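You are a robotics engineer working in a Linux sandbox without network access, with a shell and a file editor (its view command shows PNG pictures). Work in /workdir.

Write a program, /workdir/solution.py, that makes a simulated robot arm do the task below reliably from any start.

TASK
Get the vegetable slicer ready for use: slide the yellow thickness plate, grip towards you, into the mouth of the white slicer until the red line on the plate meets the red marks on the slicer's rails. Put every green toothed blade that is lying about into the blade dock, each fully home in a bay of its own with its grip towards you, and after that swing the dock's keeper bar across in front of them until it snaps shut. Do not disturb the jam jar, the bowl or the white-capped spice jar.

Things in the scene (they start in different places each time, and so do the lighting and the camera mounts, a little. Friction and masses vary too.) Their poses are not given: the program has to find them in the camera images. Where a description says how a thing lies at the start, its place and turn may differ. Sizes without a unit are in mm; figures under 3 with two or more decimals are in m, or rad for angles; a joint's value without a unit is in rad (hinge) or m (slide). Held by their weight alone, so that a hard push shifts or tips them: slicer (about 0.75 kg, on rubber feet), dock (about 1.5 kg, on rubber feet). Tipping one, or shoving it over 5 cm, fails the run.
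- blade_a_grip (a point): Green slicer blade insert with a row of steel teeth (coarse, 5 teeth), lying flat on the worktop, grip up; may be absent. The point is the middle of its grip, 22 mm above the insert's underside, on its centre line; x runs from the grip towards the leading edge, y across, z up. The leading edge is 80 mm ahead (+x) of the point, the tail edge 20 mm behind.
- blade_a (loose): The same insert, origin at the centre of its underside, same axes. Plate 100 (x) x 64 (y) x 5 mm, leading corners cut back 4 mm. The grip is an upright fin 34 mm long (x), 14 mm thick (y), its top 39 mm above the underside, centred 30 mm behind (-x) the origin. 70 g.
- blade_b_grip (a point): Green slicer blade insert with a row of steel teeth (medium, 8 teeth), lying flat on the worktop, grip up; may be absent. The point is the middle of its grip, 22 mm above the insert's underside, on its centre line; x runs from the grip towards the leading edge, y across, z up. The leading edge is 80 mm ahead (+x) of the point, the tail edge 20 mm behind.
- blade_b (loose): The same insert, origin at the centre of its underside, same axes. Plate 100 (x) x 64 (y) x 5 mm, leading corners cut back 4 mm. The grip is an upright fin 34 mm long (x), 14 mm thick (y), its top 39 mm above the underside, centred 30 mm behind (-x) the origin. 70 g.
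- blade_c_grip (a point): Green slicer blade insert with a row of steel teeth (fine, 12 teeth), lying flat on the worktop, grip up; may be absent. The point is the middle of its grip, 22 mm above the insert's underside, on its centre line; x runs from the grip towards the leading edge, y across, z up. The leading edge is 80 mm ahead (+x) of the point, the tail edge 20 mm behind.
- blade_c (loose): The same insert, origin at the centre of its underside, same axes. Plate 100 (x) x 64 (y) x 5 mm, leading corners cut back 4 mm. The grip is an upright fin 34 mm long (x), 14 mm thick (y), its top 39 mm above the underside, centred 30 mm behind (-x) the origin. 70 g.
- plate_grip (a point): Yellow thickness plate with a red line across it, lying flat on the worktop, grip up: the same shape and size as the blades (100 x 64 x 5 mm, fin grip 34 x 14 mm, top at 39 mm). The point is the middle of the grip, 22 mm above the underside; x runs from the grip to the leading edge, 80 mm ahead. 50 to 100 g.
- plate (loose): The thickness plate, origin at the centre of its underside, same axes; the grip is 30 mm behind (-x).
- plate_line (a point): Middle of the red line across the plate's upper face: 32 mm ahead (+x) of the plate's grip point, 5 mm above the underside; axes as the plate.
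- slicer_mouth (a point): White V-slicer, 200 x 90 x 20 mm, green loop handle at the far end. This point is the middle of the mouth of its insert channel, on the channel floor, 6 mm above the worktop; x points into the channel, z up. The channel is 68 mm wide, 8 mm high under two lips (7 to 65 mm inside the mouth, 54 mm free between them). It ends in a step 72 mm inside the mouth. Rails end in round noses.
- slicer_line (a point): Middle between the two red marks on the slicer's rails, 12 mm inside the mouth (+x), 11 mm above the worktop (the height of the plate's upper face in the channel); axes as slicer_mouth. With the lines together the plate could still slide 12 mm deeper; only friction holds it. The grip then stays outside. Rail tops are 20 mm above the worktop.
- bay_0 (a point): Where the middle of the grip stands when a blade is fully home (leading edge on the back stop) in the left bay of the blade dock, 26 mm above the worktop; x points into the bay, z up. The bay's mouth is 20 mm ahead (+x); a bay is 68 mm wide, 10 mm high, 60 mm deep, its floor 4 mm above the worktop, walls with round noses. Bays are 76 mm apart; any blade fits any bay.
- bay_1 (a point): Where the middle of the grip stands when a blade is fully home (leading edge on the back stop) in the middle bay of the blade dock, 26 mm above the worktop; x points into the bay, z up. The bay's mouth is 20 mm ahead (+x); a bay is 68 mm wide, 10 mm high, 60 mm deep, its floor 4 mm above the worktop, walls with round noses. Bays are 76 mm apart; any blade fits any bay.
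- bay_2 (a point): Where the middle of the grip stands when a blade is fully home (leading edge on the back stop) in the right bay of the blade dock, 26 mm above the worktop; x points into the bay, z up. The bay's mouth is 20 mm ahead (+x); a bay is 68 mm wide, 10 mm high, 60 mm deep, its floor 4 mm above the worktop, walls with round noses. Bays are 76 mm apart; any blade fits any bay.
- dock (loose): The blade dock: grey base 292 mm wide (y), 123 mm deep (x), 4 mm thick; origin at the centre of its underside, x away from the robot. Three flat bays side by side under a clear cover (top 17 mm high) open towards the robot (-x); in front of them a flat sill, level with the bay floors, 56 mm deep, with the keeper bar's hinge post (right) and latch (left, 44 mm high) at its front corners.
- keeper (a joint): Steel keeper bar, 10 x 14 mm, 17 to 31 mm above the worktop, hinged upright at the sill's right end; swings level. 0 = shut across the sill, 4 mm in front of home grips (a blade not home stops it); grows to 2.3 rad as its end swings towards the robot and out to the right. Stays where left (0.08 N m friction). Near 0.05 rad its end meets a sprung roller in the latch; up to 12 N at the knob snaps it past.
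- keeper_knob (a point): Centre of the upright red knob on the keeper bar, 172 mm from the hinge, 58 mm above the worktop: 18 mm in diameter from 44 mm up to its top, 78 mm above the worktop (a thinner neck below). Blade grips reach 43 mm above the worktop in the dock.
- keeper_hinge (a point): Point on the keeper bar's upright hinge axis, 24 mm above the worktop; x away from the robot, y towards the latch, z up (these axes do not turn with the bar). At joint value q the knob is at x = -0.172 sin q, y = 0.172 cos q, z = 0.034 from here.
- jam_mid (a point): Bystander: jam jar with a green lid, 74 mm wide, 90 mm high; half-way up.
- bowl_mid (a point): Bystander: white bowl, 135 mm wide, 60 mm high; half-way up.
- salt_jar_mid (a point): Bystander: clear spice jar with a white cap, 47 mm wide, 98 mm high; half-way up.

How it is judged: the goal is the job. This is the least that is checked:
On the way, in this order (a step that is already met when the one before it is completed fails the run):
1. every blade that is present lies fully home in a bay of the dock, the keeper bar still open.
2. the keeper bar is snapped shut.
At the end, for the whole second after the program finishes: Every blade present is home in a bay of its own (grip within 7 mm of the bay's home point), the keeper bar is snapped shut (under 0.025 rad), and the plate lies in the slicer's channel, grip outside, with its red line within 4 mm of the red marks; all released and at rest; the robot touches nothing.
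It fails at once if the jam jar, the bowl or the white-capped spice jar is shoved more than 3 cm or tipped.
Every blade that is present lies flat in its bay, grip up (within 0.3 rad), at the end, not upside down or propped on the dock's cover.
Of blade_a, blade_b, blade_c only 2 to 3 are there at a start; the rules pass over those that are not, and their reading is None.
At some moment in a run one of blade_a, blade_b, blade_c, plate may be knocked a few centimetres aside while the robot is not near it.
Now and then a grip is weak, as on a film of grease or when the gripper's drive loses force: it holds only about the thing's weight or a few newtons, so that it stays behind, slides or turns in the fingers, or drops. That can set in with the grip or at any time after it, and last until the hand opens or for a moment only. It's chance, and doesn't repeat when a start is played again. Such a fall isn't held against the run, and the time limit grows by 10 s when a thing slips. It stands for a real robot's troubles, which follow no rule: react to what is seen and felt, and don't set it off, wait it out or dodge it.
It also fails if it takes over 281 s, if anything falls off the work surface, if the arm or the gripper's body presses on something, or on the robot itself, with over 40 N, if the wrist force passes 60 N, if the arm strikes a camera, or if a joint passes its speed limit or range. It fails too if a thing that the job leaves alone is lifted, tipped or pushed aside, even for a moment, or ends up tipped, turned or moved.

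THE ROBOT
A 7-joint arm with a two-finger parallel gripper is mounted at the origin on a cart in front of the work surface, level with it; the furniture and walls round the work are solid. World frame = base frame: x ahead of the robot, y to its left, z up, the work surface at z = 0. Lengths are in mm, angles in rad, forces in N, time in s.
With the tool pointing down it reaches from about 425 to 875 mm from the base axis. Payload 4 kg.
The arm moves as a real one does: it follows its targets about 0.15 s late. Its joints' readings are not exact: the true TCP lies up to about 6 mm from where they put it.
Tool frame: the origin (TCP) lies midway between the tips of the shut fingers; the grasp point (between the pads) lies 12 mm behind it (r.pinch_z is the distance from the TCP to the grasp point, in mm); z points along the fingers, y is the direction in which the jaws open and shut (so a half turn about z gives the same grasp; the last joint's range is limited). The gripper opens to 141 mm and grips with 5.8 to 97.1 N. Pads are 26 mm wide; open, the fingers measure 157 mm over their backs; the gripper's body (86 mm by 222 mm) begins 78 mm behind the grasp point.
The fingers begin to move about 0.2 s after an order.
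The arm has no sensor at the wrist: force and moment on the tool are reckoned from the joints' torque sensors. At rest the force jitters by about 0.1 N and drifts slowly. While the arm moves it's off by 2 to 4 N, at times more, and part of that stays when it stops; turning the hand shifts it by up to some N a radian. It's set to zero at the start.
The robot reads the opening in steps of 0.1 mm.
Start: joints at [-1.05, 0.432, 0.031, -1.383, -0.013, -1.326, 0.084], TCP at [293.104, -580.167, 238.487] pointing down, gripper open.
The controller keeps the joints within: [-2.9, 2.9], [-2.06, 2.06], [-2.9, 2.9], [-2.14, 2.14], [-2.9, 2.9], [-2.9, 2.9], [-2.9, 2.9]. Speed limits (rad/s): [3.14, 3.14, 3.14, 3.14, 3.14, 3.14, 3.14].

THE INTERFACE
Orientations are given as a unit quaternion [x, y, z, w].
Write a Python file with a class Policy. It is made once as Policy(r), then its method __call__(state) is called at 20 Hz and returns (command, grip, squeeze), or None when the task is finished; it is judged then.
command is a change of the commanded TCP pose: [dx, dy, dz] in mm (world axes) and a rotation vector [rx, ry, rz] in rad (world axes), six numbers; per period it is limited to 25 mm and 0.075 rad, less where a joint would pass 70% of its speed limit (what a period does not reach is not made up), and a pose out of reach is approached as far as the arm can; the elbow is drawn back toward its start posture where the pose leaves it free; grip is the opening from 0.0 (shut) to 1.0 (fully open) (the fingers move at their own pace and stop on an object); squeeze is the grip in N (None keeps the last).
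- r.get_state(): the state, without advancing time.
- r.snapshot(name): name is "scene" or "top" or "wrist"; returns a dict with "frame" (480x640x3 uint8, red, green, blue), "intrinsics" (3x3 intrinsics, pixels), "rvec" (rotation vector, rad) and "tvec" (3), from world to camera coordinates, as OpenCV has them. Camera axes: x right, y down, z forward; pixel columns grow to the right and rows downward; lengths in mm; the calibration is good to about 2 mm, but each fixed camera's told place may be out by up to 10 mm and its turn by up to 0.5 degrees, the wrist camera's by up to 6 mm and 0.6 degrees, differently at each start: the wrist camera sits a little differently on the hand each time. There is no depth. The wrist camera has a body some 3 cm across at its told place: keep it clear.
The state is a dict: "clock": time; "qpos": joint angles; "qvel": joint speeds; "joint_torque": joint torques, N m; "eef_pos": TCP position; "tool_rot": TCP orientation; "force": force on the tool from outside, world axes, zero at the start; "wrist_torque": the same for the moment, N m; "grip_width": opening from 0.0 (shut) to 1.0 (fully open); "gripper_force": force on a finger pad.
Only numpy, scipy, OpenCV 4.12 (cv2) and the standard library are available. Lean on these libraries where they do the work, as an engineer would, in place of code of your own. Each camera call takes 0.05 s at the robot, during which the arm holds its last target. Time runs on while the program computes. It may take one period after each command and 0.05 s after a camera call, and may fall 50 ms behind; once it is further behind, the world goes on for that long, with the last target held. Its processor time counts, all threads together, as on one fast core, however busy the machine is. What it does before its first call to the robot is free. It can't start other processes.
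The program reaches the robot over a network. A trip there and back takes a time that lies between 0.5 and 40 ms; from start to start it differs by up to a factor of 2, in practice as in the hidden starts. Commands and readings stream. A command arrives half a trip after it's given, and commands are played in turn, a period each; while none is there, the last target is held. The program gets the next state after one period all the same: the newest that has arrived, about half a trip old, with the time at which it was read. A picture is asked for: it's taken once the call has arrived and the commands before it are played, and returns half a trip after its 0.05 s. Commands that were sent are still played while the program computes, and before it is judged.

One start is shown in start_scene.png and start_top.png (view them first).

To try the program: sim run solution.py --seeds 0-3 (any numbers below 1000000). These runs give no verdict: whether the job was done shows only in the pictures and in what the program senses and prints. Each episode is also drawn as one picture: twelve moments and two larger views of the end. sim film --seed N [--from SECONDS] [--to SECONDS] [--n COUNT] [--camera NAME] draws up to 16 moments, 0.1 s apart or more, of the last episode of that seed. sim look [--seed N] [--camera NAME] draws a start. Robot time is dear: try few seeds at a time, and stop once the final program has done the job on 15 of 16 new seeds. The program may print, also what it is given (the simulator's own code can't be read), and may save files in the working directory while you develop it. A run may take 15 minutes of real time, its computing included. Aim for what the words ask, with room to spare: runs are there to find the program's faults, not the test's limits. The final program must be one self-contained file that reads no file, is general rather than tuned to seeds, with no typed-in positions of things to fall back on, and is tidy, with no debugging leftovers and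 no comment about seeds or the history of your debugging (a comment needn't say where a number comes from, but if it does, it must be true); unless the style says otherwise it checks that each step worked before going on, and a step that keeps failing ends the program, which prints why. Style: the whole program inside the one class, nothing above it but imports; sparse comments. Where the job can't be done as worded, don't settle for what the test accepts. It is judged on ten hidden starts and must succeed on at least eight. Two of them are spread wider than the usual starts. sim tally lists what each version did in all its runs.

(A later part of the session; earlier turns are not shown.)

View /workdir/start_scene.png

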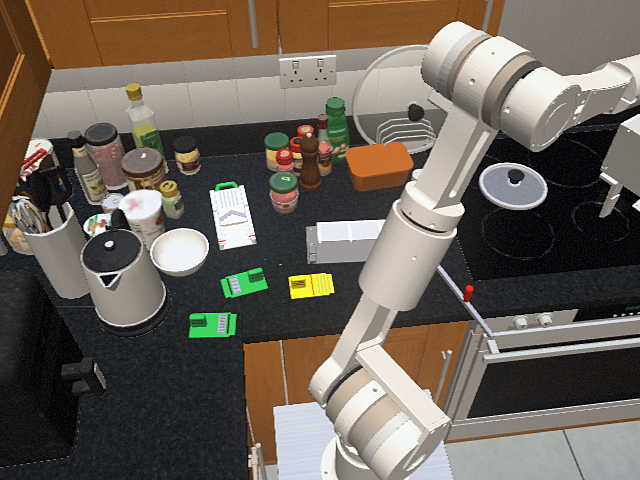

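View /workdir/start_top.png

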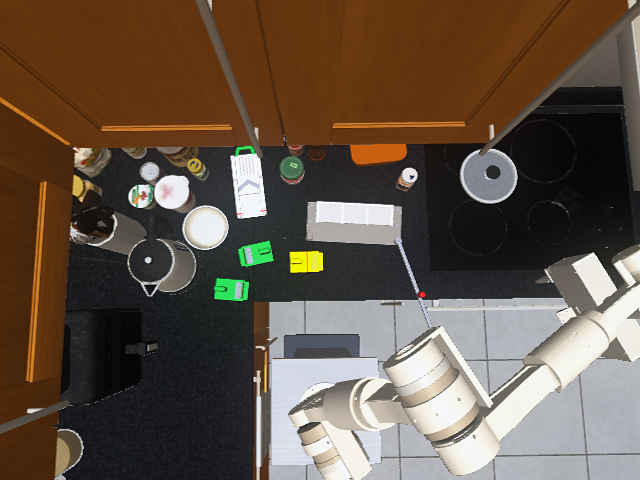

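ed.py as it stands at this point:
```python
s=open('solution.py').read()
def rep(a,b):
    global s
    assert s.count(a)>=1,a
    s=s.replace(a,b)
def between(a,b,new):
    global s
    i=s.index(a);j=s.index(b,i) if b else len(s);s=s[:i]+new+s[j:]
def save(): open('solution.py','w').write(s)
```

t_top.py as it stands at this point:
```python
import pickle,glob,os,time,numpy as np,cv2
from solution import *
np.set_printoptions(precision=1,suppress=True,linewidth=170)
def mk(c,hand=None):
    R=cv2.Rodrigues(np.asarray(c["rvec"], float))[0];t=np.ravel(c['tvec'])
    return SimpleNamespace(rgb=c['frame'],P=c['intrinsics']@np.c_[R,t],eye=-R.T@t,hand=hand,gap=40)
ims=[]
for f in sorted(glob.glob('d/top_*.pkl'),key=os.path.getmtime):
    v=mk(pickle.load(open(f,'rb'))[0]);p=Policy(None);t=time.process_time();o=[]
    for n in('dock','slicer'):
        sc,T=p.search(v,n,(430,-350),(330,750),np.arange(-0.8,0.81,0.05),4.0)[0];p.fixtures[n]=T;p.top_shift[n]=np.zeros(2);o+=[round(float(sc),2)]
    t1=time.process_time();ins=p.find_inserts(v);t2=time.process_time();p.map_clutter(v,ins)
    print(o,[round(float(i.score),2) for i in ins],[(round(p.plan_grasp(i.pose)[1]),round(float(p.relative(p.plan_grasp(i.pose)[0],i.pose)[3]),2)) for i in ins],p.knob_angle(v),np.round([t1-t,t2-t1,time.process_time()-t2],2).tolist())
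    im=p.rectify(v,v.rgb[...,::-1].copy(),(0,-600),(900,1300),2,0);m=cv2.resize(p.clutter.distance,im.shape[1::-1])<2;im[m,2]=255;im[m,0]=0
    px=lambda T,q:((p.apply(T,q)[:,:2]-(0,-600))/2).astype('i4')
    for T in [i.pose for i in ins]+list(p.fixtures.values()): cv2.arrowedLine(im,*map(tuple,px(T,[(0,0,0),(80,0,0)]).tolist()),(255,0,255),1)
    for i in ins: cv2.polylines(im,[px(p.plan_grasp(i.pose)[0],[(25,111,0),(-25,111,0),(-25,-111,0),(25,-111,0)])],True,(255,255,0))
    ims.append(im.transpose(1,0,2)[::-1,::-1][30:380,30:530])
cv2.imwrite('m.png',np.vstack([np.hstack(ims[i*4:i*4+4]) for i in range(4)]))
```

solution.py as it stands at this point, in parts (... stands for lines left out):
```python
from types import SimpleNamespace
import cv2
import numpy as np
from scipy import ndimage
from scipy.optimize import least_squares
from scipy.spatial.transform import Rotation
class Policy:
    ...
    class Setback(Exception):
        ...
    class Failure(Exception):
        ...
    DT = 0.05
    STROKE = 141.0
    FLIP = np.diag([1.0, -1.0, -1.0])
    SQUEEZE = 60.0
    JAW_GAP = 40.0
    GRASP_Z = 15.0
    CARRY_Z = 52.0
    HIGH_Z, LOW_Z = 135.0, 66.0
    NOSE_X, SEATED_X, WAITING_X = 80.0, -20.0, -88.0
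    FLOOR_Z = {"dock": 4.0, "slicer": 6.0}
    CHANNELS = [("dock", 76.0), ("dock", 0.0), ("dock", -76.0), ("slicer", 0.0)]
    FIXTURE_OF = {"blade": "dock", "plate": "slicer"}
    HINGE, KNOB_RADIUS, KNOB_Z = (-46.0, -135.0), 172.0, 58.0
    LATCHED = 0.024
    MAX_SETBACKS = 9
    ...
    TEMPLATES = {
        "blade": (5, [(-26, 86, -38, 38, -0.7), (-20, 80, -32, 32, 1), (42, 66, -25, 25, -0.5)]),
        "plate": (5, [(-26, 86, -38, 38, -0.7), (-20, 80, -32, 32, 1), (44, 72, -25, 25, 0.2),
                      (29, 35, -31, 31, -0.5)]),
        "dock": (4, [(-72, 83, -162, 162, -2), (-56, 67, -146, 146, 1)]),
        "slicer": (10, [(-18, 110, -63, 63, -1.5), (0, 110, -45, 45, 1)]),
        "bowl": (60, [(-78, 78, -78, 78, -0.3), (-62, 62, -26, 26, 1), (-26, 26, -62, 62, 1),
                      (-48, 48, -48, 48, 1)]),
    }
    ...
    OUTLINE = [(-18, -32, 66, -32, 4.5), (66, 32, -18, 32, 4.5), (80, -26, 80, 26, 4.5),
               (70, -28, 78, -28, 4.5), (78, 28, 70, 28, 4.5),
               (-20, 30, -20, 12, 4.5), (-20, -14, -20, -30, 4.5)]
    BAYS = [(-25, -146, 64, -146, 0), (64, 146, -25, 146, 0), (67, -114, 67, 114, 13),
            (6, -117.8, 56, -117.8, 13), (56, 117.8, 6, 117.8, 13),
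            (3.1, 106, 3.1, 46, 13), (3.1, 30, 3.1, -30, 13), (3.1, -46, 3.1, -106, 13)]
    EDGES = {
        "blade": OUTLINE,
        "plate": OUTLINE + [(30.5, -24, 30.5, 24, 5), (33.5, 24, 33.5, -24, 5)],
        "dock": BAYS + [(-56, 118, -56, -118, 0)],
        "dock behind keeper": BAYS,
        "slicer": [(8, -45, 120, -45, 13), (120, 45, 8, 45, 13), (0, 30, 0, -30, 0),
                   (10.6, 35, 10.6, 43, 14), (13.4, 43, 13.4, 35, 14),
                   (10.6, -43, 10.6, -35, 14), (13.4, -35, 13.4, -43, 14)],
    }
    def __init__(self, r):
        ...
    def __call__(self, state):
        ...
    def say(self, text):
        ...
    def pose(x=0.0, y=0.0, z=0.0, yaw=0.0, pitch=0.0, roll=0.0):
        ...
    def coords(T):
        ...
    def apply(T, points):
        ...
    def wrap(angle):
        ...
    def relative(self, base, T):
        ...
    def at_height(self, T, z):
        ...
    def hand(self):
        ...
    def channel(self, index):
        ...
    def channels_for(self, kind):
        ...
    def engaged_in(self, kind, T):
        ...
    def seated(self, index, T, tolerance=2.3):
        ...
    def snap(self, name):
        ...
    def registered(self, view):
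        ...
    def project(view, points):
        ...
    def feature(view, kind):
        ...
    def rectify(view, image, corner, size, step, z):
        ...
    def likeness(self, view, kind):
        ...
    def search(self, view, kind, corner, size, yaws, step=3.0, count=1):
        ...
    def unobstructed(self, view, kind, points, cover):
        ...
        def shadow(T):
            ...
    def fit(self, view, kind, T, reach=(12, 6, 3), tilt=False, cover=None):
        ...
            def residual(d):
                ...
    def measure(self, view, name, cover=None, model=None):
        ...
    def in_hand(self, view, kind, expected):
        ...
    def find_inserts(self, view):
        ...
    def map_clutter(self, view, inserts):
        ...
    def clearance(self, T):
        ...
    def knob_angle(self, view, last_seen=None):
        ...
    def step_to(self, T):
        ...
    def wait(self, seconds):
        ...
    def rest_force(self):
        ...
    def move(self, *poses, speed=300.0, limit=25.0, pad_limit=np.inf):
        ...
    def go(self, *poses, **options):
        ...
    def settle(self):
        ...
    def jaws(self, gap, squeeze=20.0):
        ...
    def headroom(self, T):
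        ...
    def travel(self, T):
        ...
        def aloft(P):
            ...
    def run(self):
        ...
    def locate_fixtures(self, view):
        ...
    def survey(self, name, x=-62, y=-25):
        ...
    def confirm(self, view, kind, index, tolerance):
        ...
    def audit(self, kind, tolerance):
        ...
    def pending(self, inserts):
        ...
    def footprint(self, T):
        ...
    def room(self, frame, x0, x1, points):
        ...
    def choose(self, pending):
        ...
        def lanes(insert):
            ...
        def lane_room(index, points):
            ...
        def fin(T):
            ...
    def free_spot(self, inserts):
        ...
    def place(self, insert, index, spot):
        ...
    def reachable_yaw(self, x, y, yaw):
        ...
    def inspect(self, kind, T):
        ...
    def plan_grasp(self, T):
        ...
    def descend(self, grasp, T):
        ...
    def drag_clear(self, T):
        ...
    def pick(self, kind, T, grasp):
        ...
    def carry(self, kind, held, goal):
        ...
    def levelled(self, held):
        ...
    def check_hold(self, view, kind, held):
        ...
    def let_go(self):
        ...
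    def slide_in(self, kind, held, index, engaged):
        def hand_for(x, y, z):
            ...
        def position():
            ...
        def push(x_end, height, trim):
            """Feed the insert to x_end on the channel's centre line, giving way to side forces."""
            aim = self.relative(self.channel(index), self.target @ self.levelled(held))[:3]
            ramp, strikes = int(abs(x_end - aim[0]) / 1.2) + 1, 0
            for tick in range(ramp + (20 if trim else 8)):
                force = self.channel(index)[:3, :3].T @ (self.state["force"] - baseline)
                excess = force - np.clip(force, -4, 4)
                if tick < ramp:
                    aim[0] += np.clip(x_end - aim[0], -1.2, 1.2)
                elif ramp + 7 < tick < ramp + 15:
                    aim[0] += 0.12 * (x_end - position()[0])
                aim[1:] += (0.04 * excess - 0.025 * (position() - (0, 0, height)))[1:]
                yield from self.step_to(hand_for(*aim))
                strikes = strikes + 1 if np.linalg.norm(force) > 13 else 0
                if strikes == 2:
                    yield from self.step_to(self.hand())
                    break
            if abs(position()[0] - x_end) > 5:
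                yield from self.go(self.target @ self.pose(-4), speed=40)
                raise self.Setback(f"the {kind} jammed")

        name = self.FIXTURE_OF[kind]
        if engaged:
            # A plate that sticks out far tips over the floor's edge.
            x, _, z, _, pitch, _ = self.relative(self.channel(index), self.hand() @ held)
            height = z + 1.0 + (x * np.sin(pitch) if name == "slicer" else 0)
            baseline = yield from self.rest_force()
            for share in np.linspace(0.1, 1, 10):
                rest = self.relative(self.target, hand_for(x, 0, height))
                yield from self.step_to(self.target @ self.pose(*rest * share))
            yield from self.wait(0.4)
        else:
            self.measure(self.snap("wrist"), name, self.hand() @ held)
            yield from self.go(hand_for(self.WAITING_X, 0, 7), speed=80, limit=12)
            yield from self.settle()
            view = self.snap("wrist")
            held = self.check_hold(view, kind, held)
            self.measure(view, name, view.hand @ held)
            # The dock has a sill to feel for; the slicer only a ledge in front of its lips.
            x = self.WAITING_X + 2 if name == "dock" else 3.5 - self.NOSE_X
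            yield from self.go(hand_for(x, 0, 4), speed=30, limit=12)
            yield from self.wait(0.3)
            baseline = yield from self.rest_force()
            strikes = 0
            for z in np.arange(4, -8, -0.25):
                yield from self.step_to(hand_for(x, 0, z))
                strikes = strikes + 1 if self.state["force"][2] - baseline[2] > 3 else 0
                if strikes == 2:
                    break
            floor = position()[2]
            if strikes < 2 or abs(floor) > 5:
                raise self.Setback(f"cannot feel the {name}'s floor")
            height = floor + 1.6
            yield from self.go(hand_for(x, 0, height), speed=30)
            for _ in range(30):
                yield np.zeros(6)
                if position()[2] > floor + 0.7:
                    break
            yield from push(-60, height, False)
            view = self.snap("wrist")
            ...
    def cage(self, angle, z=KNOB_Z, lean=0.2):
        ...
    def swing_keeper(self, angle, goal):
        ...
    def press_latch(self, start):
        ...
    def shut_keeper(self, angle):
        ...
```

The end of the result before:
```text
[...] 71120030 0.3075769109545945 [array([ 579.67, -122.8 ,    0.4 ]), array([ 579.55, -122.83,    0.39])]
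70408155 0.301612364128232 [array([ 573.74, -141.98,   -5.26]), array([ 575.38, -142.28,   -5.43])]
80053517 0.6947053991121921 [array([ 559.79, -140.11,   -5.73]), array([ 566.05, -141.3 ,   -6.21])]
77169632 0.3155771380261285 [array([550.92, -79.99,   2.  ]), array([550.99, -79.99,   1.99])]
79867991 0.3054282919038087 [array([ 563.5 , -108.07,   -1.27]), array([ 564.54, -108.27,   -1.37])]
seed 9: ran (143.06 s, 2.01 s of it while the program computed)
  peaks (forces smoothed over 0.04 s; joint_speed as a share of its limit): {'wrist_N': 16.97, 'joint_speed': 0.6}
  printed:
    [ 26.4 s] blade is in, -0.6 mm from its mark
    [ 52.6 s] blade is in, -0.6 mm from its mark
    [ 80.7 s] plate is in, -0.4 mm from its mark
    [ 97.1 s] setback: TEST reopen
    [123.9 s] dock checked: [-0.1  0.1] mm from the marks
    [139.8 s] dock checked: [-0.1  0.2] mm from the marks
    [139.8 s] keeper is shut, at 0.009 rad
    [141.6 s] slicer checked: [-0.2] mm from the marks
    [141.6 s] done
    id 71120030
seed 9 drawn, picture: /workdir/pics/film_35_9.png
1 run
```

```bash
cd /workdir; sed -n '1,/def pending/p' solution.py; awk 'length>108{print FILENAME": "FNR": "length}' solution.py; wc -l solution.py
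```

```text
from types import SimpleNamespace

import cv2
import numpy as np
from scipy import ndimage
from scipy.optimize import least_squares
from scipy.spatial.transform import Rotation


class Policy:
    """Slides the plate into the slicer, docks the blades and shuts the keeper.

    Poses are 4x4 matrices in mm with z up. The hand's origin is the TCP, an insert's lies
    on its underside below the grip, a channel's on its floor in the middle of the mouth.
    """

    class Setback(Exception):
        """A step went wrong and may be tried again."""

    class Failure(Exception):
        """The job cannot be finished."""

    DT = 0.05
    STROKE = 141.0
    FLIP = np.diag([1.0, -1.0, -1.0])
    SQUEEZE = 60.0
    JAW_GAP = 40.0
    GRASP_Z = 15.0
    CARRY_Z = 52.0
    HIGH_Z, LOW_Z = 135.0, 66.0
    NOSE_X, SEATED_X, WAITING_X = 80.0, -20.0, -88.0
    FLOOR_Z = {"dock": 4.0, "slicer": 6.0}
    CHANNELS = [("dock", 76.0), ("dock", 0.0), ("dock", -76.0), ("slicer", 0.0)]
    FIXTURE_OF = {"blade": "dock", "plate": "slicer"}
    HINGE, KNOB_RADIUS, KNOB_Z = (-46.0, -135.0), 172.0, 58.0
    LATCHED = 0.024
    MAX_SETBACKS = 9

    # Height of the plane, then weighted rectangles (x0, x1, y0, y1, weight) painted in turn.
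    TEMPLATES = {
        "blade": (5, [(-26, 86, -38, 38, -0.7), (-20, 80, -32, 32, 1), (42, 66, -25, 25, -0.5)]),
        "plate": (5, [(-26, 86, -38, 38, -0.7), (-20, 80, -32, 32, 1), (44, 72, -25, 25, 0.2),
                      (29, 35, -31, 31, -0.5)]),
        "dock": (4, [(-72, 83, -162, 162, -2), (-56, 67, -146, 146, 1)]),
        "slicer": (10, [(-18, 110, -63, 63, -1.5), (0, 110, -45, 45, 1)]),
        "bowl": (60, [(-78, 78, -78, 78, -0.3), (-62, 62, -26, 26, 1), (-26, 26, -62, 62, 1),
                      (-48, 48, -48, 48, 1)]),
    }
    # Edges (x0, y0, x1, y1, z), each with its bright side on the left.
    OUTLINE = [(-18, -32, 66, -32, 4.5), (66, 32, -18, 32, 4.5), (80, -26, 80, 26, 4.5),
               (70, -28, 78, -28, 4.5), (78, 28, 70, 28, 4.5),
               (-20, 30, -20, 12, 4.5), (-20, -14, -20, -30, 4.5)]
    BAYS = [(-25, -146, 64, -146, 0), (64, 146, -25, 146, 0), (67, -114, 67, 114, 13),
            (6, -117.8, 56, -117.8, 13), (56, 117.8, 6, 117.8, 13),
            (3.1, 106, 3.1, 46, 13), (3.1, 30, 3.1, -30, 13), (3.1, -46, 3.1, -106, 13)]
    EDGES = {
        "blade": OUTLINE,
        "plate": OUTLINE + [(30.5, -24, 30.5, 24, 5), (33.5, 24, 33.5, -24, 5)],
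        "dock": BAYS + [(-56, 118, -56, -118, 0)],
        "dock behind keeper": BAYS,
        "slicer": [(8, -45, 120, -45, 13), (120, 45, 8, 45, 13), (0, 30, 0, -30, 0),
                   (10.6, 35, 10.6, 43, 14), (13.4, 43, 13.4, 35, 14),
                   (10.6, -43, 10.6, -35, 14), (13.4, -35, 13.4, -43, 14)],
    }

    def __init__(self, r):
        self.r = r
        self.state = None
        self.target = None
        self.gap, self.squeeze = self.JAW_GAP, 20.0
        self.fixtures = {}
        self.top_shift = np.eye(4)
        self.front_x = self.clutter = None
        self.filled = set()
        self.jaw_y = self.keeper = None
        self.script = self.run()

    def __call__(self, state):
        self.state = state
        try:
            return next(self.script), self.gap / self.STROKE, self.squeeze
        except StopIteration:
            return None
        except (self.Failure, self.Setback) as error:
            self.say(f"giving up: {error}")
            return None

    def say(self, text):
        print(f"[{self.state['clock']:5.1f} s] {text}")

    # Geometry

    @staticmethod
    def pose(x=0.0, y=0.0, z=0.0, yaw=0.0, pitch=0.0, roll=0.0):
        T = np.eye(4)
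        T[:3, :3] = Rotation.from_euler("ZYX", [yaw, pitch, roll]).as_matrix()
        T[:3, 3] = x, y, z
        return T

    @staticmethod
    def coords(T):
        return np.r_[T[:3, 3], Rotation.from_matrix(T[:3, :3]).as_euler("ZYX")]

    @staticmethod
    def apply(T, points):
        return np.asarray(points, float) @ T[:3, :3].T + T[:3, 3]

    @staticmethod
    def wrap(angle):
        return (angle + np.pi) % (2 * np.pi) - np.pi

    def relative(self, base, T):
        return self.coords(np.linalg.inv(base) @ T)

    def at_height(self, T, z):
        T = T.copy()
        T[2, 3] = z
        return T

    def hand(self):
        T = np.eye(4)
        T[:3, :3] = Rotation.from_quat(self.state["tool_rot"]).as_matrix() @ self.FLIP
        T[:3, 3] = self.state["eef_pos"]
        return T

    def channel(self, index):
        name, y = self.CHANNELS[index]
        return self.fixtures[name] @ self.pose(y=y)

    def channels_for(self, kind):
        return [i for i, (name, _) in enumerate(self.CHANNELS) if name == self.FIXTURE_OF.get(kind)]

    def engaged_in(self, kind, T):
        for index in self.channels_for(kind):
            x, y, z, yaw, _, _ = self.relative(self.channel(index), T)
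            nose_y = y + self.NOSE_X * np.sin(yaw)
            if 2 - self.NOSE_X < x < 0 and abs(nose_y) < 10 and abs(yaw) < 0.4 and z < 7:
                return index
        return None

    def seated(self, index, T, tolerance=2.3):
        x, y, z, _, _, _ = self.relative(self.channel(index), T)
        return abs(x - self.SEATED_X) < tolerance and abs(y) < tolerance + 2 and abs(z) < 6

    # Vision

    def snap(self, name):
        shot = self.r.snapshot(name)
        R = cv2.Rodrigues(np.asarray(shot["rvec"], float))[0]
        t = np.ravel(shot["tvec"])
        self.state = self.r.get_state()
        view = SimpleNamespace(rgb=shot["frame"], P=shot["intrinsics"] @ np.c_[R, t], eye=-R.T @ t,
                               hand=self.hand(), gap=self.state["grip_width"] * self.STROKE)
        return view if name == "wrist" else self.registered(view)

    def registered(self, view):
        """An overhead view, shifted so that it agrees with the wrist camera."""
        return SimpleNamespace(rgb=view.rgb, P=view.P @ np.linalg.inv(self.top_shift),
                               eye=self.apply(self.top_shift, view.eye), hand=None)

    @staticmethod
    def project(view, points):
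        h = points @ view.P[:, :3].T + view.P[:, 3]
        return h[..., :2] / h[..., 2:]

    @staticmethod
    def feature(view, kind):
        r, g, b = cv2.split(view.rgb.astype(np.float32))
        if kind == "blade":
            return np.maximum(g - np.maximum(r, b), 0)
        if kind == "plate":
            return np.maximum(np.minimum(r, g) - b, 0)
        if kind == "knob":
            return np.maximum(r - 2 * np.maximum(g, b), 0)
        return np.minimum(np.minimum(r, g), b)

    @staticmethod
    def rectify(view, image, corner, size, step, z):
        """Resample onto a level plane: columns run along x, rows along y."""
        H = view.P @ np.array([[step, 0, corner[0]], [0, step, corner[1]], [0, 0, z], [0, 0, 1]])
        shape = tuple(int(s / step) for s in size)
        return cv2.warpPerspective(image, H, shape, flags=cv2.INTER_LINEAR | cv2.WARP_INVERSE_MAP,
                                   borderMode=cv2.BORDER_REPLICATE)

    def likeness(self, view, kind):
        f = self.feature(view, kind)
        if kind == "blade":
            # The dock's cover washes out what is under it, so it counts neither for nor against.
            cover = self.apply(self.fixtures["dock"], [(3, -118, 13), (3, 118, 13), (67, 118, 13),
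                                                       (67, -118, 13)])
            return cv2.fillConvexPoly(np.clip((f - 12) / 25, 0, 1),
                                      self.project(view, cover).round().astype(np.int32), 0.45)
        if kind == "plate":
            bright = view.rgb.max(axis=2)
            return np.clip((f / (bright + 30.0) - 0.25) / 0.45, 0, 1)
        f /= max(np.percentile(f[::4, ::4], 98), 100)
        if kind == "dock":
            return np.clip((f - 0.25) / 0.12, 0, 1)
        return np.clip((f - 0.37) / 0.33, 0, 1)

    def search(self, view, kind, corner, size, yaws, step=3.0, count=1):
        """Template search on the worktop; returns (score, pose) pairs, best first."""
        z, rects = self.TEMPLATES[kind]
        half = int(max(np.hypot(max(-a, b), max(-c, d)) for a, b, c, d, _ in rects) / step) + 1
        corner = np.asarray(corner, float) - half * step
        plan = self.rectify(view, self.likeness(view, kind).astype(np.float32), corner,
                            np.asarray(size) + 2 * half * step, step, z)
        gy, gx = np.mgrid[-half:half + 1, -half:half + 1] * step
        templates = []
        for yaw in yaws:
            x, y = gx * np.cos(yaw) + gy * np.sin(yaw), gy * np.cos(yaw) - gx * np.sin(yaw)
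            template = np.zeros(x.shape, np.float32)
            for x0, x1, y0, y1, weight in rects:
                template[(x >= x0) & (x < x1) & (y >= y0) & (y < y1)] = weight
            templates.append(template / template.clip(0).sum())
        # An insert that lies along a channel is partly hidden, so it is given a head start.
        favour = np.zeros((len(yaws), *(np.array(plan.shape) - 2 * half)), np.float32)
        for channel in map(self.channel, self.channels_for(kind)):
            lane = (self.apply(channel, [(-75, 0, 0), (-10, 0, 0)])[:, :2] - corner) / step - half
            for k in np.flatnonzero(np.abs(self.wrap(yaws - self.coords(channel)[3])) < 0.11):
                cv2.line(favour[k], *lane.round().astype(int).tolist(), 0.2, 3)
        found = []
        for _ in range(count):
            scores = np.array([cv2.matchTemplate(plan, t, cv2.TM_CCORR) for t in templates])
            k, row, col = np.unravel_index((scores + favour * (scores > 0.4)).argmax(), scores.shape)
            x, y = corner + (np.array([col, row]) + half) * step
            found.append((scores[k, row, col], self.pose(x, y, self.FLOOR_Z.get(kind, 0), yaws[k])))
            taken = ndimage.binary_dilation(ndimage.binary_fill_holes(templates[k] > 0))
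            plan[row:row + 2 * half + 1, col:col + 2 * half + 1][taken] = 0
        return found

    def unobstructed(self, view, kind, points, cover):
        """Points not hidden by the gripper, inside a channel or by an insert at pose `cover`."""
        def shadow(T):
            eye, p = (self.apply(np.linalg.inv(T), q) for q in (view.eye, points))
            return (eye + (p - eye) * (eye[2] / (eye[2] - p[:, 2:])))[:, :2].T

        uv = self.project(view, points)
        free = np.all((uv > 5) & (uv < np.array(view.rgb.shape[1::-1]) - 6), axis=1)
        if view.hand is not None:
            x, y = shadow(view.hand)
            free &= (x > 14) | ((x > -15) & (np.abs(y) > view.gap / 2 + 28 - 0.8 * x))
        if cover is not None:
            x, y = shadow(cover @ self.pose(z=5))
            free &= (x > self.NOSE_X + 4) | (np.abs(y) > 36)
        for index in self.channels_for(kind):
            x, y, z = self.apply(np.linalg.inv(self.channel(index)), points).T
            inside = (x > -2) & (np.abs(y) < 40) & (z < 11)
            free &= ~inside | ((kind == "plate") & (np.abs(y) < 25))
        return free

    def fit(self, view, kind, T, reach=(12, 6, 3), tilt=False, cover=None):
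        """Refine a pose on the image's edges.

        Also returns the share of edge points that agree, lengthwise or crosswise, whichever is less.
        """
        points, normals = [], []
        for x0, y0, x1, y1, z in self.EDGES[kind]:
            length = np.hypot(x1 - x0, y1 - y0)
            n = int(length / 2) + 1
            points += list(np.linspace((x0, y0, z), (x1, y1, z), n))
            normals += [((y0 - y1) / length, (x1 - x0) / length, 0)] * n
        points, normals = np.array(points), np.array(normals)
        image = cv2.GaussianBlur(self.feature(view, kind), (0, 0), 0.7)
        stiffness = np.array([0.02, 0.02, 0.05, 1, 3, 3][:6 if tilt else 4])
        start, delta, share = T, np.zeros(len(stiffness)), 0.0
        for span in reach:
            world = self.apply(T, points)
            uv = self.project(view, world)
            along = self.project(view, self.apply(T, points + np.cross(normals, (0, 0, 1)))) - uv
            across = self.project(view, self.apply(T, points + normals)) - uv
            n = np.c_[-along[:, 1], along[:, 0]] / np.linalg.norm(along, axis=1)[:, None]
            n *= np.sign((n * across).sum(axis=1))[:, None]
            steps = np.arange(-span - 1, span + 2.0)
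            grid = (uv[:, None] + steps[:, None] * n[:, None]).astype(np.float32)
            profile = cv2.remap(image, grid, None, cv2.INTER_LINEAR, borderMode=cv2.BORDER_REPLICATE)
            slope = np.gradient(profile, axis=1)
            peak = (slope * (1 - 0.5 * (steps / span) ** 2))[:, 1:-1].argmax(axis=1) + 1
            a, b, c = (slope[np.arange(len(peak)), peak + i] for i in (-1, 0, 1))
            offset = steps[peak] + np.clip(0.5 * (c - a) / np.maximum(2 * b - a - c, 1e-3), -1, 1)
            visible = self.unobstructed(view, kind, world, cover)
            use = visible & (b > 5)
            if use.sum() < 20:
                return T, 0.0
            seen = (uv + offset[:, None] * n)[use]

            def residual(d):
                error = self.project(view, self.apply(start @ self.pose(*d), points[use])) - seen
                return np.r_[(error * n[use]).sum(axis=1), d * stiffness]

            result = least_squares(residual, delta, loss="cauchy", f_scale=span / 6,
                                   x_scale="jac", max_nfev=12)
            delta = result.x
            T = start @ self.pose(*delta)
            agrees = use.copy()
            agrees[use] = np.abs(result.fun[:use.sum()]) < 1.2
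            share = min(agrees[group].sum() / max(visible[group].sum(), 8)
                        for group in (normals[:, 0] != 0, normals[:, 1] != 0))
        return T, share

    def measure(self, view, name, cover=None, model=None):
        """Update a fixture's pose from a wrist view; returns how far it has moved."""
        before, model = self.fixtures[name], model or name
        T, share = self.fit(view, model, before, (8, 4, 3), cover=cover)
        if share < 0.7:
            yaws = self.coords(before)[3] + np.arange(-0.21, 0.22, 0.03)
            _, guess = self.search(view, name, before[:2, 3] - 36, (72, 72), yaws, 2.0)[0]
            T, share = max((T, share), self.fit(view, model, guess, cover=cover), key=lambda f: f[1])
        if share < 0.55:
            raise self.Setback(f"cannot measure the {name}")
        self.fixtures[name] = T
        return np.linalg.norm((T - before)[:2, 3])

    def in_hand(self, view, kind, expected):
        """The held insert's pose in the hand's frame, or None if it is not seen there."""
        T, share = self.fit(view, kind, view.hand @ expected, (20, 10, 5, 3), tilt=True)
        held = np.linalg.inv(view.hand) @ T
        if share < 0.6 or not 9 < view.gap < 20:
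            return None
        return held

    def find_inserts(self, view):
        yaws = np.arange(-np.pi, np.pi, np.pi / 24)
        inserts = []
        for kind, count in (("blade", 3), ("plate", 1)):
            far = max(self.fixtures[self.FIXTURE_OF[kind]][0, 3] + 10, 560)
            matches = self.search(view, kind, (180, -380), (far - 180, 880), yaws, 4.0, count)
            inserts += [SimpleNamespace(kind=kind, pose=T) for score, T in matches if score > 0.42]
        return inserts

    def map_clutter(self, view, inserts):
        """Distance to the nearest thing on the worktop that may be tall enough to meet the hand."""
        corner, size, step = np.array([0.0, -600.0]), (900, 1300), 4.0
        plan = self.rectify(view, view.rgb.max(axis=2), corner, size, step, 0)
        worktop = ndimage.percentile_filter(plan[::4, ::4], 25, size=15)
        worktop = np.clip(cv2.resize(worktop, plan.shape[::-1]), np.median(plan[90:220, 90:160]), 70)
        busy = ndimage.binary_opening(plan > worktop + 22.0, iterations=2)
        labels, _ = ndimage.label(busy)
        busy &= labels != np.bincount(labels[120:180, :60].ravel(), minlength=2)[1:].argmax() + 1
        rows, cols = np.indices(plan.shape)
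        ground = np.stack([cols * step + corner[0], rows * step + corner[1], 0 * rows], axis=-1)
        low = [(i.pose, (-45, 105, 55)) for i in inserts]
        low += [(self.fixtures["dock"], (-320, 90, 260)), (self.fixtures["slicer"], (-25, 230, 68))]
        for T, (x0, x1, width) in low:
            p = self.apply(np.linalg.inv(T), ground)
            busy &= (p[..., 0] < x0) | (p[..., 0] > x1) | (np.abs(p[..., 1]) > width)
        mouth = self.fixtures["slicer"][:2, 3]
        score, bowl = self.search(view, "bowl", mouth + (-200, 60), (280, 220), [0.0])[0]
        if score > 0.6:
            rim = view.eye + (self.at_height(bowl, 60)[:3, 3] - view.eye) * view.eye[2] / (view.eye[2] - 60)
            busy &= np.linalg.norm(ground - rim, axis=-1) > 84
        distance = ndimage.distance_transform_edt(~ndimage.binary_opening(busy, iterations=2)) * step
        self.clutter = SimpleNamespace(distance=distance, corner=corner, step=step)

    def clearance(self, T):
        """Room around the gripper's body and the bracket on its back, for a hand at T."""
        outline = [(x, y, 0) for x in (-25, 25) for y in np.linspace(-111, 111, 9)]
        outline += [(-70, y, 0) for y in (-22, 0, 22)]
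        cells = (self.apply(T, outline)[:, :2] - self.clutter.corner) / self.clutter.step
        return ndimage.map_coordinates(self.clutter.distance, cells.T[::-1], order=1, mode="nearest").min()

    def knob_angle(self, view, last_seen=None):
        """Keeper angle from the red knob nearest to the knob's circle."""
        hinge = self.fixtures["dock"] @ self.pose(*self.HINGE)
        _, _, stats, centres = cv2.connectedComponentsWithStats(
            (self.feature(view, "knob") > 25).astype(np.uint8))
        best = (25.0, None)
        for stat, centre in zip(stats[1:], centres[1:]):
            ray = np.linalg.solve(view.P[:, :3], np.r_[centre, 1])
            depth = (hinge[2, 3] + 60 - view.eye[2]) / ray[2]
            area = stat[cv2.CC_STAT_AREA] * (depth / np.linalg.norm(np.cross(*view.P[::2, :3]))) ** 2
            x, y, _ = self.apply(np.linalg.inv(hinge), view.eye + depth * ray)
            miss = abs(np.hypot(x, y) - self.KNOB_RADIUS)
            angle = np.arctan2(-x, y)
            if area > 130 and -0.15 < angle < 2.5 and miss < best[0]:
                best = (miss, angle)
        if best[1] is None and last_seen is None:
            raise self.Setback("cannot see the keeper's knob")
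        self.keeper = last_seen if best[1] is None else best[1]
        return self.keeper

    # Motion

    def step_to(self, T):
        turn = Rotation.from_matrix(T[:3, :3] @ self.target[:3, :3].T).as_rotvec()
        command = np.r_[T[:3, 3] - self.target[:3, 3], turn]
        self.target = T
        parts = int(max(np.linalg.norm(command[:3]) / 23, np.linalg.norm(turn) / 0.07)) + 1
        for _ in range(parts):
            yield command / parts

    def wait(self, seconds):
        for _ in range(round(seconds / self.DT)):
            yield np.zeros(6)

    def rest_force(self):
        samples = []
        for _ in range(4):
            yield np.zeros(6)
            samples.append(self.state["force"])
        return np.mean(samples, axis=0)

    def move(self, *poses, speed=300.0, limit=25.0, pad_limit=np.inf):
        """Follow a smoothed polyline; returns False if a force over a limit stopped it."""
        knots = np.array([self.coords(T) for T in (self.target, *poses)])
        bearing = np.arctan2(knots[:, 1], knots[:, 0])
        knots[:, 3] = bearing + self.wrap(knots[:, 3] - bearing - 0.1) + 0.1
        legs = np.diff(knots, axis=0)
        times = np.r_[0, np.cumsum(np.maximum(np.linalg.norm(legs[:, :3], axis=1) / speed,
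                                              np.linalg.norm(legs[:, 3:], axis=1) / 1.1) + 1e-6)]
        window = np.hanning(11 if speed > 100 else 6)[1:-1]
        ticks = np.arange(1 - len(window), times[-1] / self.DT + len(window)) * self.DT
        path = [np.convolve(np.interp(ticks, times, k), window / window.sum(), "valid") for k in knots.T]
        baseline, strikes = np.array(self.state["force"]), 0
        for point in np.transpose(path):
            yield from self.step_to(self.pose(*point))
            away = self.state["force"] - baseline
            blocked = np.linalg.norm(away) > limit or self.state["gripper_force"] > pad_limit
            strikes = strikes + 1 if blocked else 0
            if strikes == 2:
                yield from self.step_to(self.pose(*3 * away / np.linalg.norm(away)) @ self.hand())
                return False
        return True

    def go(self, *poses, **options):
        if not (yield from self.move(*poses, **options)):
            raise self.Setback("the hand bumped into something")

    def settle(self):
        """Let the arm come to rest; near its limits it may have dropped part of a command."""
        goal = self.target
        yield from self.wait(0.45)
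        for _ in range(2):
            misses = []
            for _ in range(16):
                misses.append(self.relative(goal, self.hand()))
                if np.linalg.norm(misses[-1][:3]) < 2.5 and np.linalg.norm(misses[-1][3:]) < 0.012:
                    return
                yield np.zeros(6)
            self.target = goal @ self.pose(*np.mean(misses[6:], axis=0))
            yield from self.go(goal, speed=100)
            yield from self.wait(0.45)

    def jaws(self, gap, squeeze=20.0):
        self.gap, self.squeeze = gap, squeeze
        yield from self.wait(0.4)
        for _ in range(40):
            width = self.state["grip_width"]
            yield from self.wait(0.15)
            if abs(self.state["grip_width"] - width) * self.STROKE < 0.25:
                break

    def headroom(self, T):
        """Cupboards overhang the fixtures, so the hand only goes high in front of them."""
        return self.HIGH_Z if T[0, 3] <= self.front_x else self.LOW_Z

    def travel(self, T):
        """Move the empty hand to T over everything that stands on the worktop."""
        def aloft(P):
            P = self.at_height(P, max(self.HIGH_Z, P[2, 3]))
            P[0, 3] = min(P[0, 3], self.front_x)
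            return P

        if self.target[2, 3] < min(self.headroom(self.target), 110) - 20:
            yield from self.go(self.at_height(self.target, self.headroom(self.target)), speed=200)
        route = [T]
        if np.abs(self.relative(self.target, T)[:4] * (1, 1, 1, 100)).max() > 40:
            route = [aloft(self.target), aloft(T), T]
            a, b = self.coords(route[0]), self.coords(route[1])
            middle = (a + b) / 2
            radius = np.hypot(*middle[:2])
            if radius < 440 and np.hypot(*(a - b)[:2]) > 200:
                middle[:2] *= 450 / radius
                route.insert(1, self.pose(*middle[:4]))
        yield from self.go(*route, speed=350)
        yield from self.settle()

    # The job

    def run(self):
        self.target = lookout = self.hand()
        posture = np.array(self.state["qpos"])
        view = self.snap("top")
        yield from self.locate_fixtures(view)
        view = self.registered(view)
        inserts = self.find_inserts(view)
        self.map_clutter(view, inserts)
        total, setbacks, shut = 3, 0, False
        while True:
            total = max(total, len(inserts))
            try:
                pending = [i for i in self.pending(inserts) if i.kind == "plate" or not shut]
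                angle = self.knob_angle(view, self.keeper)
                if angle < 1.45 and any(i.kind == "blade" for i in pending):
                    yield from self.swing_keeper(angle, 1.85)
                elif pending:
                    yield from self.place(*self.choose(pending))
                elif (len(self.filled) < total and not shut) or all(i.kind != "plate" for i in inserts):
                    raise self.Setback("an insert is missing from the overhead picture")
                else:
                    if not shut:
                        yield from self.shut_keeper(angle)
                        shut = True
                    yield from self.audit("plate", 2.8)
                    break
            except self.Setback as error:
                setbacks += 1
                self.say(f"setback: {error}")
                yield from self.let_go()
                if setbacks > self.MAX_SETBACKS:
                    raise self.Failure(f"too many setbacks, the last: {error}") from error
            yield from self.travel(lookout)
            for _ in range(40):
                if np.abs(self.state["qpos"] - posture).max() > 0.2:
                    yield np.zeros(6)
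            view = self.snap("top")
            inserts = self.find_inserts(view)
        self.say("done")

    def locate_fixtures(self, view):
        yaws = np.arange(-0.8, 0.81, 0.05)
        for name in self.FLOOR_Z:
            score, self.fixtures[name] = self.search(view, name, (430, -350), (330, 750), yaws, 4.0)[0]
            if score < 0.4:
                raise self.Failure(f"cannot see the {name}")
        self.front_x = min(self.fixtures["dock"][0, 3] - 35, 545.0)
        for name, overhead in list(self.fixtures.items()):
            self.measure((yield from self.survey(name)), name)
            self.top_shift[:2, 3] += (self.fixtures[name] - overhead)[:2, 3] / 2

    def survey(self, name, x=-62, y=-25):
        above = self.at_height(self.fixtures[name] @ self.pose(x, y), self.HIGH_Z)
        above[0, 3] = min(above[0, 3], self.front_x)
        yield from self.travel(above)
        return self.snap("wrist")

    def confirm(self, view, kind, index, tolerance):
        """Check that a channel holds its insert; returns the distance from the mark."""
        self.filled.discard(index)
        T, share = self.fit(view, kind, self.channel(index) @ self.pose(self.SEATED_X))
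        if share < 0.5 or not self.seated(index, T, tolerance):
            raise self.Setback(f"a {kind} is not fully in")
        self.filled.add(index)
        return self.relative(self.channel(index), T)[0] - self.SEATED_X

    def audit(self, kind, tolerance):
        """Look closely at placed inserts: the overhead camera misses a small knock."""
        name = self.FIXTURE_OF[kind]
        if name == "dock":
            view = yield from self.survey(name, -105, -10)
            self.measure(view, name, model="dock behind keeper")
        else:
            view = yield from self.survey(name)
            self.measure(view, name, self.fixtures[name] @ self.pose(self.SEATED_X))
        misses = [self.confirm(view, kind, index, tolerance)
                  for index in self.channels_for(kind) if index in self.filled]
        self.say(f"{name} checked: {np.round(misses, 1)} mm from the marks")
        return view

    def pending(self, inserts):
888 solution.py
```

```bash
cd /workdir; python3 - <<'E'
from ed import *
rep("""    def engaged_in(self, kind, T):
""","""    def engaged_in(self, kind, T):
        \"\"\"The channel whose cover or lips the insert's nose is under, if any.\"\"\"
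        roof_x = 2.5 if kind == "blade" else 6.0
""")
rep("if 2 - self.NOSE_X < x < 0","if roof_x - self.NOSE_X < x < 0")
between("        worktop = ndimage.percentile_filter","        for T, (x0, x1, width) in low","""        rows, cols = np.indices(plan.shape)
        ground = np.stack([cols * step + corner[0], rows * step + corner[1], 0 * rows], axis=-1)
        mouth = self.fixtures["slicer"][:3, 3]
        typical = np.median(plan[np.linalg.norm(ground - mouth + (90, 150, 0), axis=-1) < 170])
        worktop = ndimage.percentile_filter(plan[::4, ::4], 25, size=15)
        worktop = np.clip(cv2.resize(worktop, plan.shape[::-1]), typical, typical + 35)
        busy = ndimage.binary_opening(plan > worktop + 22.0, iterations=2)
        low = [(i.pose, (-45, 105, 55)) for i in inserts]
        low += [(self.fixtures["dock"], (-320, 90, 260)), (self.fixtures["slicer"], (-25, 230, 68))]
""")
between("""        mouth = self.fixtures["slicer"][:2, 3]
        score, bowl""","        distance = ndimage","""        score, bowl = self.search(view, "bowl", mouth[:2] + (-200, 60), (280, 220), [0.0])[0]
        if score > 0.6:
            ray = self.at_height(bowl, 60)[:3, 3] - view.eye
            busy &= np.linalg.norm(ground - view.eye + ray * view.eye[2] / ray[2], axis=-1) > 84
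        # The floor and the robot itself form the bright patch round the base.
        labels, _ = ndimage.label(busy)
        busy &= ~np.isin(labels, labels[np.linalg.norm(ground, axis=-1) < 260])
""")
rep("""        total, setbacks, shut = 3, 0, False
""","""        try:
            self.knob_angle(view)
        except self.Setback:
            # The elbow hides the knob: look down on the open end of its arc instead.
            yield from self.travel(self.cage(1.9, self.HIGH_Z, 0) @ self.pose(-25))
            self.knob_angle(self.snap("wrist"))
        total, setbacks, shut = 3, 0, False
""")
rep("""            yield from push(-60, height, False)
            view""","""        checkpoint = max(-60, x + 16)
        if checkpoint < self.SEATED_X - 6:
            yield from push(checkpoint, height, False)
            view""")
rep("""            yield from self.travel(lookout)
            for _""","""            yield from self.travel(lookout)
            # Give the elbow time to swing back out of the overhead camera's view.
            for _""")
rep("""            for share in np.linspace(0.1, 1, 10):
                rest = self.relative(self.target, hand_for(x, 0, height))
                yield from self.step_to(self.target @ self.pose(*rest * share))
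""","""            start, change = self.target, self.relative(self.target, hand_for(x, 0, height))
            for share in np.linspace(0.1, 1, 10):
                yield from self.step_to(start @ self.pose(*change * share))
""")
save()
s=open('t_top.py').read().replace("p.top_shift[n]=np.zeros(2);","").replace("[round(float(i.score),2) for i in ins],","")
open('t_top.py','w').write(s)
E
python3 t_top.py; sim run solution.py --seeds 100-103
```

```text
[0.87, 0.92] [(149, -0.0), (22, -0.0), (86, -0.0), (203, -0.0)] 1.8011298423927113 [0.09, 0.22, 0.11]
[0.88, 0.91] [(123, -0.0), (14, -0.3), (186, -0.0), (121, -0.0)] 1.933911792430156 [0.07, 0.18, 0.1]
[0.91, 0.93] [(22, 0.05), (199, -0.0), (50, -0.0)] 1.8637089088598118 [0.08, 0.19, 0.11]
[0.92, 0.93] [(180, -0.0), (36, -0.0), (125, -0.0), (78, -0.0)] 2.0019129504787894 [0.08, 0.2, 0.11]
[0.9, 0.92] [(59, -0.0), (117, -0.0), (34, -0.0), (216, -0.0)] 1.6980247316711028 [0.08, 0.18, 0.12]
[0.88, 0.92] [(106, -0.0), (107, -0.0), (164, -0.0), (95, -0.0)] 1.9533496767135854 [0.09, 0.2, 0.12]
[0.89, 0.91] [(93, -0.0), (142, -0.0), (202, -0.0), (136, -0.0)] 1.9702823047701008 [0.09, 0.2, 0.14]
[0.88, 0.91] [(23, 0.25), (125, -0.0), (149, -0.0), (93, -0.0)] 1.7679057527529165 [0.09, 0.21, 0.13]
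[0.87, 0.92] [(197, -0.0), (137, -0.0), (113, -0.0)] 1.7265615913898575 [0.09, 0.25, 0.12]
[0.89, 0.92] [(93, -0.0), (57, -0.0), (183, -0.0)] 1.870748379430907 [0.1, 0.21, 0.11]
[0.89, 0.94] [(212, -0.0), (26, 0.3), (152, -0.0), (66, -0.0)] 2.022134467918688 [0.12, 0.2, 0.14]
[0.89, 0.91] [(165, -0.0), (172, -0.0), (53, -0.0), (11, 0.15)] 1.9549732117975707 [0.09, 0.2, 0.11]
[0.88, 0.86] [(161, -0.0), (60, -0.0), (105, -0.0), (73, -0.0)] 1.9909303402610377 [0.09, 0.2, 0.13]
[0.88, 0.93] [(178, -0.0), (135, -0.0), (131, -0.0), (31, -0.0)] 1.825319923919659 [0.09, 0.2, 0.13]
[0.89, 0.91] [(115, -0.0), (179, -0.0), (0, -0.0)] 1.8890938284293468 [0.08, 0.21, 0.11]
[0.89, 0.92] [(126, -0.0), (112, -0.0), (155, -0.0)] 1.726090305301188 [0.08, 0.2, 0.13]
seed 100: ran (154.43 s, 2.44 s of it while the program computed)
  peaks (forces smoothed over 0.04 s; joint_speed as a share of its limit): {'wrist_N': 15.67, 'joint_speed': 0.45}
  printed:
    [ 27.7 s] blade is in, -0.6 mm from its mark
    [ 44.7 s] setback: the blade slipped
    [ 75.7 s] blade is in, -0.5 mm from its mark
    [126.3 s] plate is in, +0.0 mm from its mark
    [134.1 s] dock checked: [-0.   0.2] mm from the marks
    [151.3 s] dock checked: [-0.1  0.1] mm from the marks
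    [151.3 s] keeper is shut, at 0.007 rad
    [153.1 s] slicer checked: [0.2] mm from the marks
    [153.1 s] done
seed 101: ran (130.21 s, 2.06 s of it while the program computed)
  peaks (forces smoothed over 0.04 s; joint_speed as a share of its limit): {'wrist_N': 16.67, 'joint_speed': 0.59}
  printed:
    [ 27.9 s] blade is in, -0.6 mm from its mark
    [ 45.5 s] blade is in, -0.6 mm from its mark
    [ 72.5 s] blade is in, -0.7 mm from its mark
    [101.2 s] plate is in, -0.4 mm from its mark
    [109.6 s] dock checked: [0.1 0.2] mm from the marks
    [126.9 s] dock checked: [0.  0.2] mm from the marks
    [126.9 s] keeper is shut, at 0.003 rad
    [128.9 s] slicer checked: [-0.4] mm from the marks
    [128.9 s] done
seed 102: ran (115.08 s, 1.61 s of it while the program computed)
  peaks (forces smoothed over 0.04 s; joint_speed as a share of its limit): {'wrist_N': 14.35, 'joint_speed': 0.55}
  printed:
    [ 28.0 s] blade is in, -0.5 mm from its mark
    [ 56.7 s] blade is in, -0.5 mm from its mark
    [ 87.0 s] plate is in, -0.4 mm from its mark
    [ 94.9 s] dock checked: [-0.1  0.2] mm from the marks
    [111.7 s] dock checked: [-0.   0.3] mm from the marks
    [111.7 s] keeper is shut, at 0.004 rad
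    [113.8 s] slicer checked: [-0.3] mm from the marks
    [113.8 s] done
seed 103: ran (113.15 s, 1.75 s of it while the program computed)
  peaks (forces smoothed over 0.04 s; joint_speed as a share of its limit): {'wrist_N': 17.2, 'joint_speed': 0.57}
  printed:
    [ 28.4 s] blade is in, -0.6 mm from its mark
    [ 57.2 s] blade is in, -0.3 mm from its mark
    [ 84.7 s] plate is in, -0.9 mm from its mark
    [ 93.1 s] dock checked: [0.2 0.3] mm from the marks
    [109.9 s] dock checked: [0.1 0.2] mm from the marks
    [109.9 s] keeper is shut, at 0.006 rad
    [111.8 s] slicer checked: [-0.8] mm from the marks
    [111.8 s] done
seed 100 drawn, picture: /workdir/pics/film_39_100.png
seed 101 drawn, picture: /workdir/pics/film_39_101.png
seed 102 drawn, picture: /workdir/pics/film_39_102.png
seed 103 drawn, picture: /workdir/pics/film_39_103.png
4 run
```

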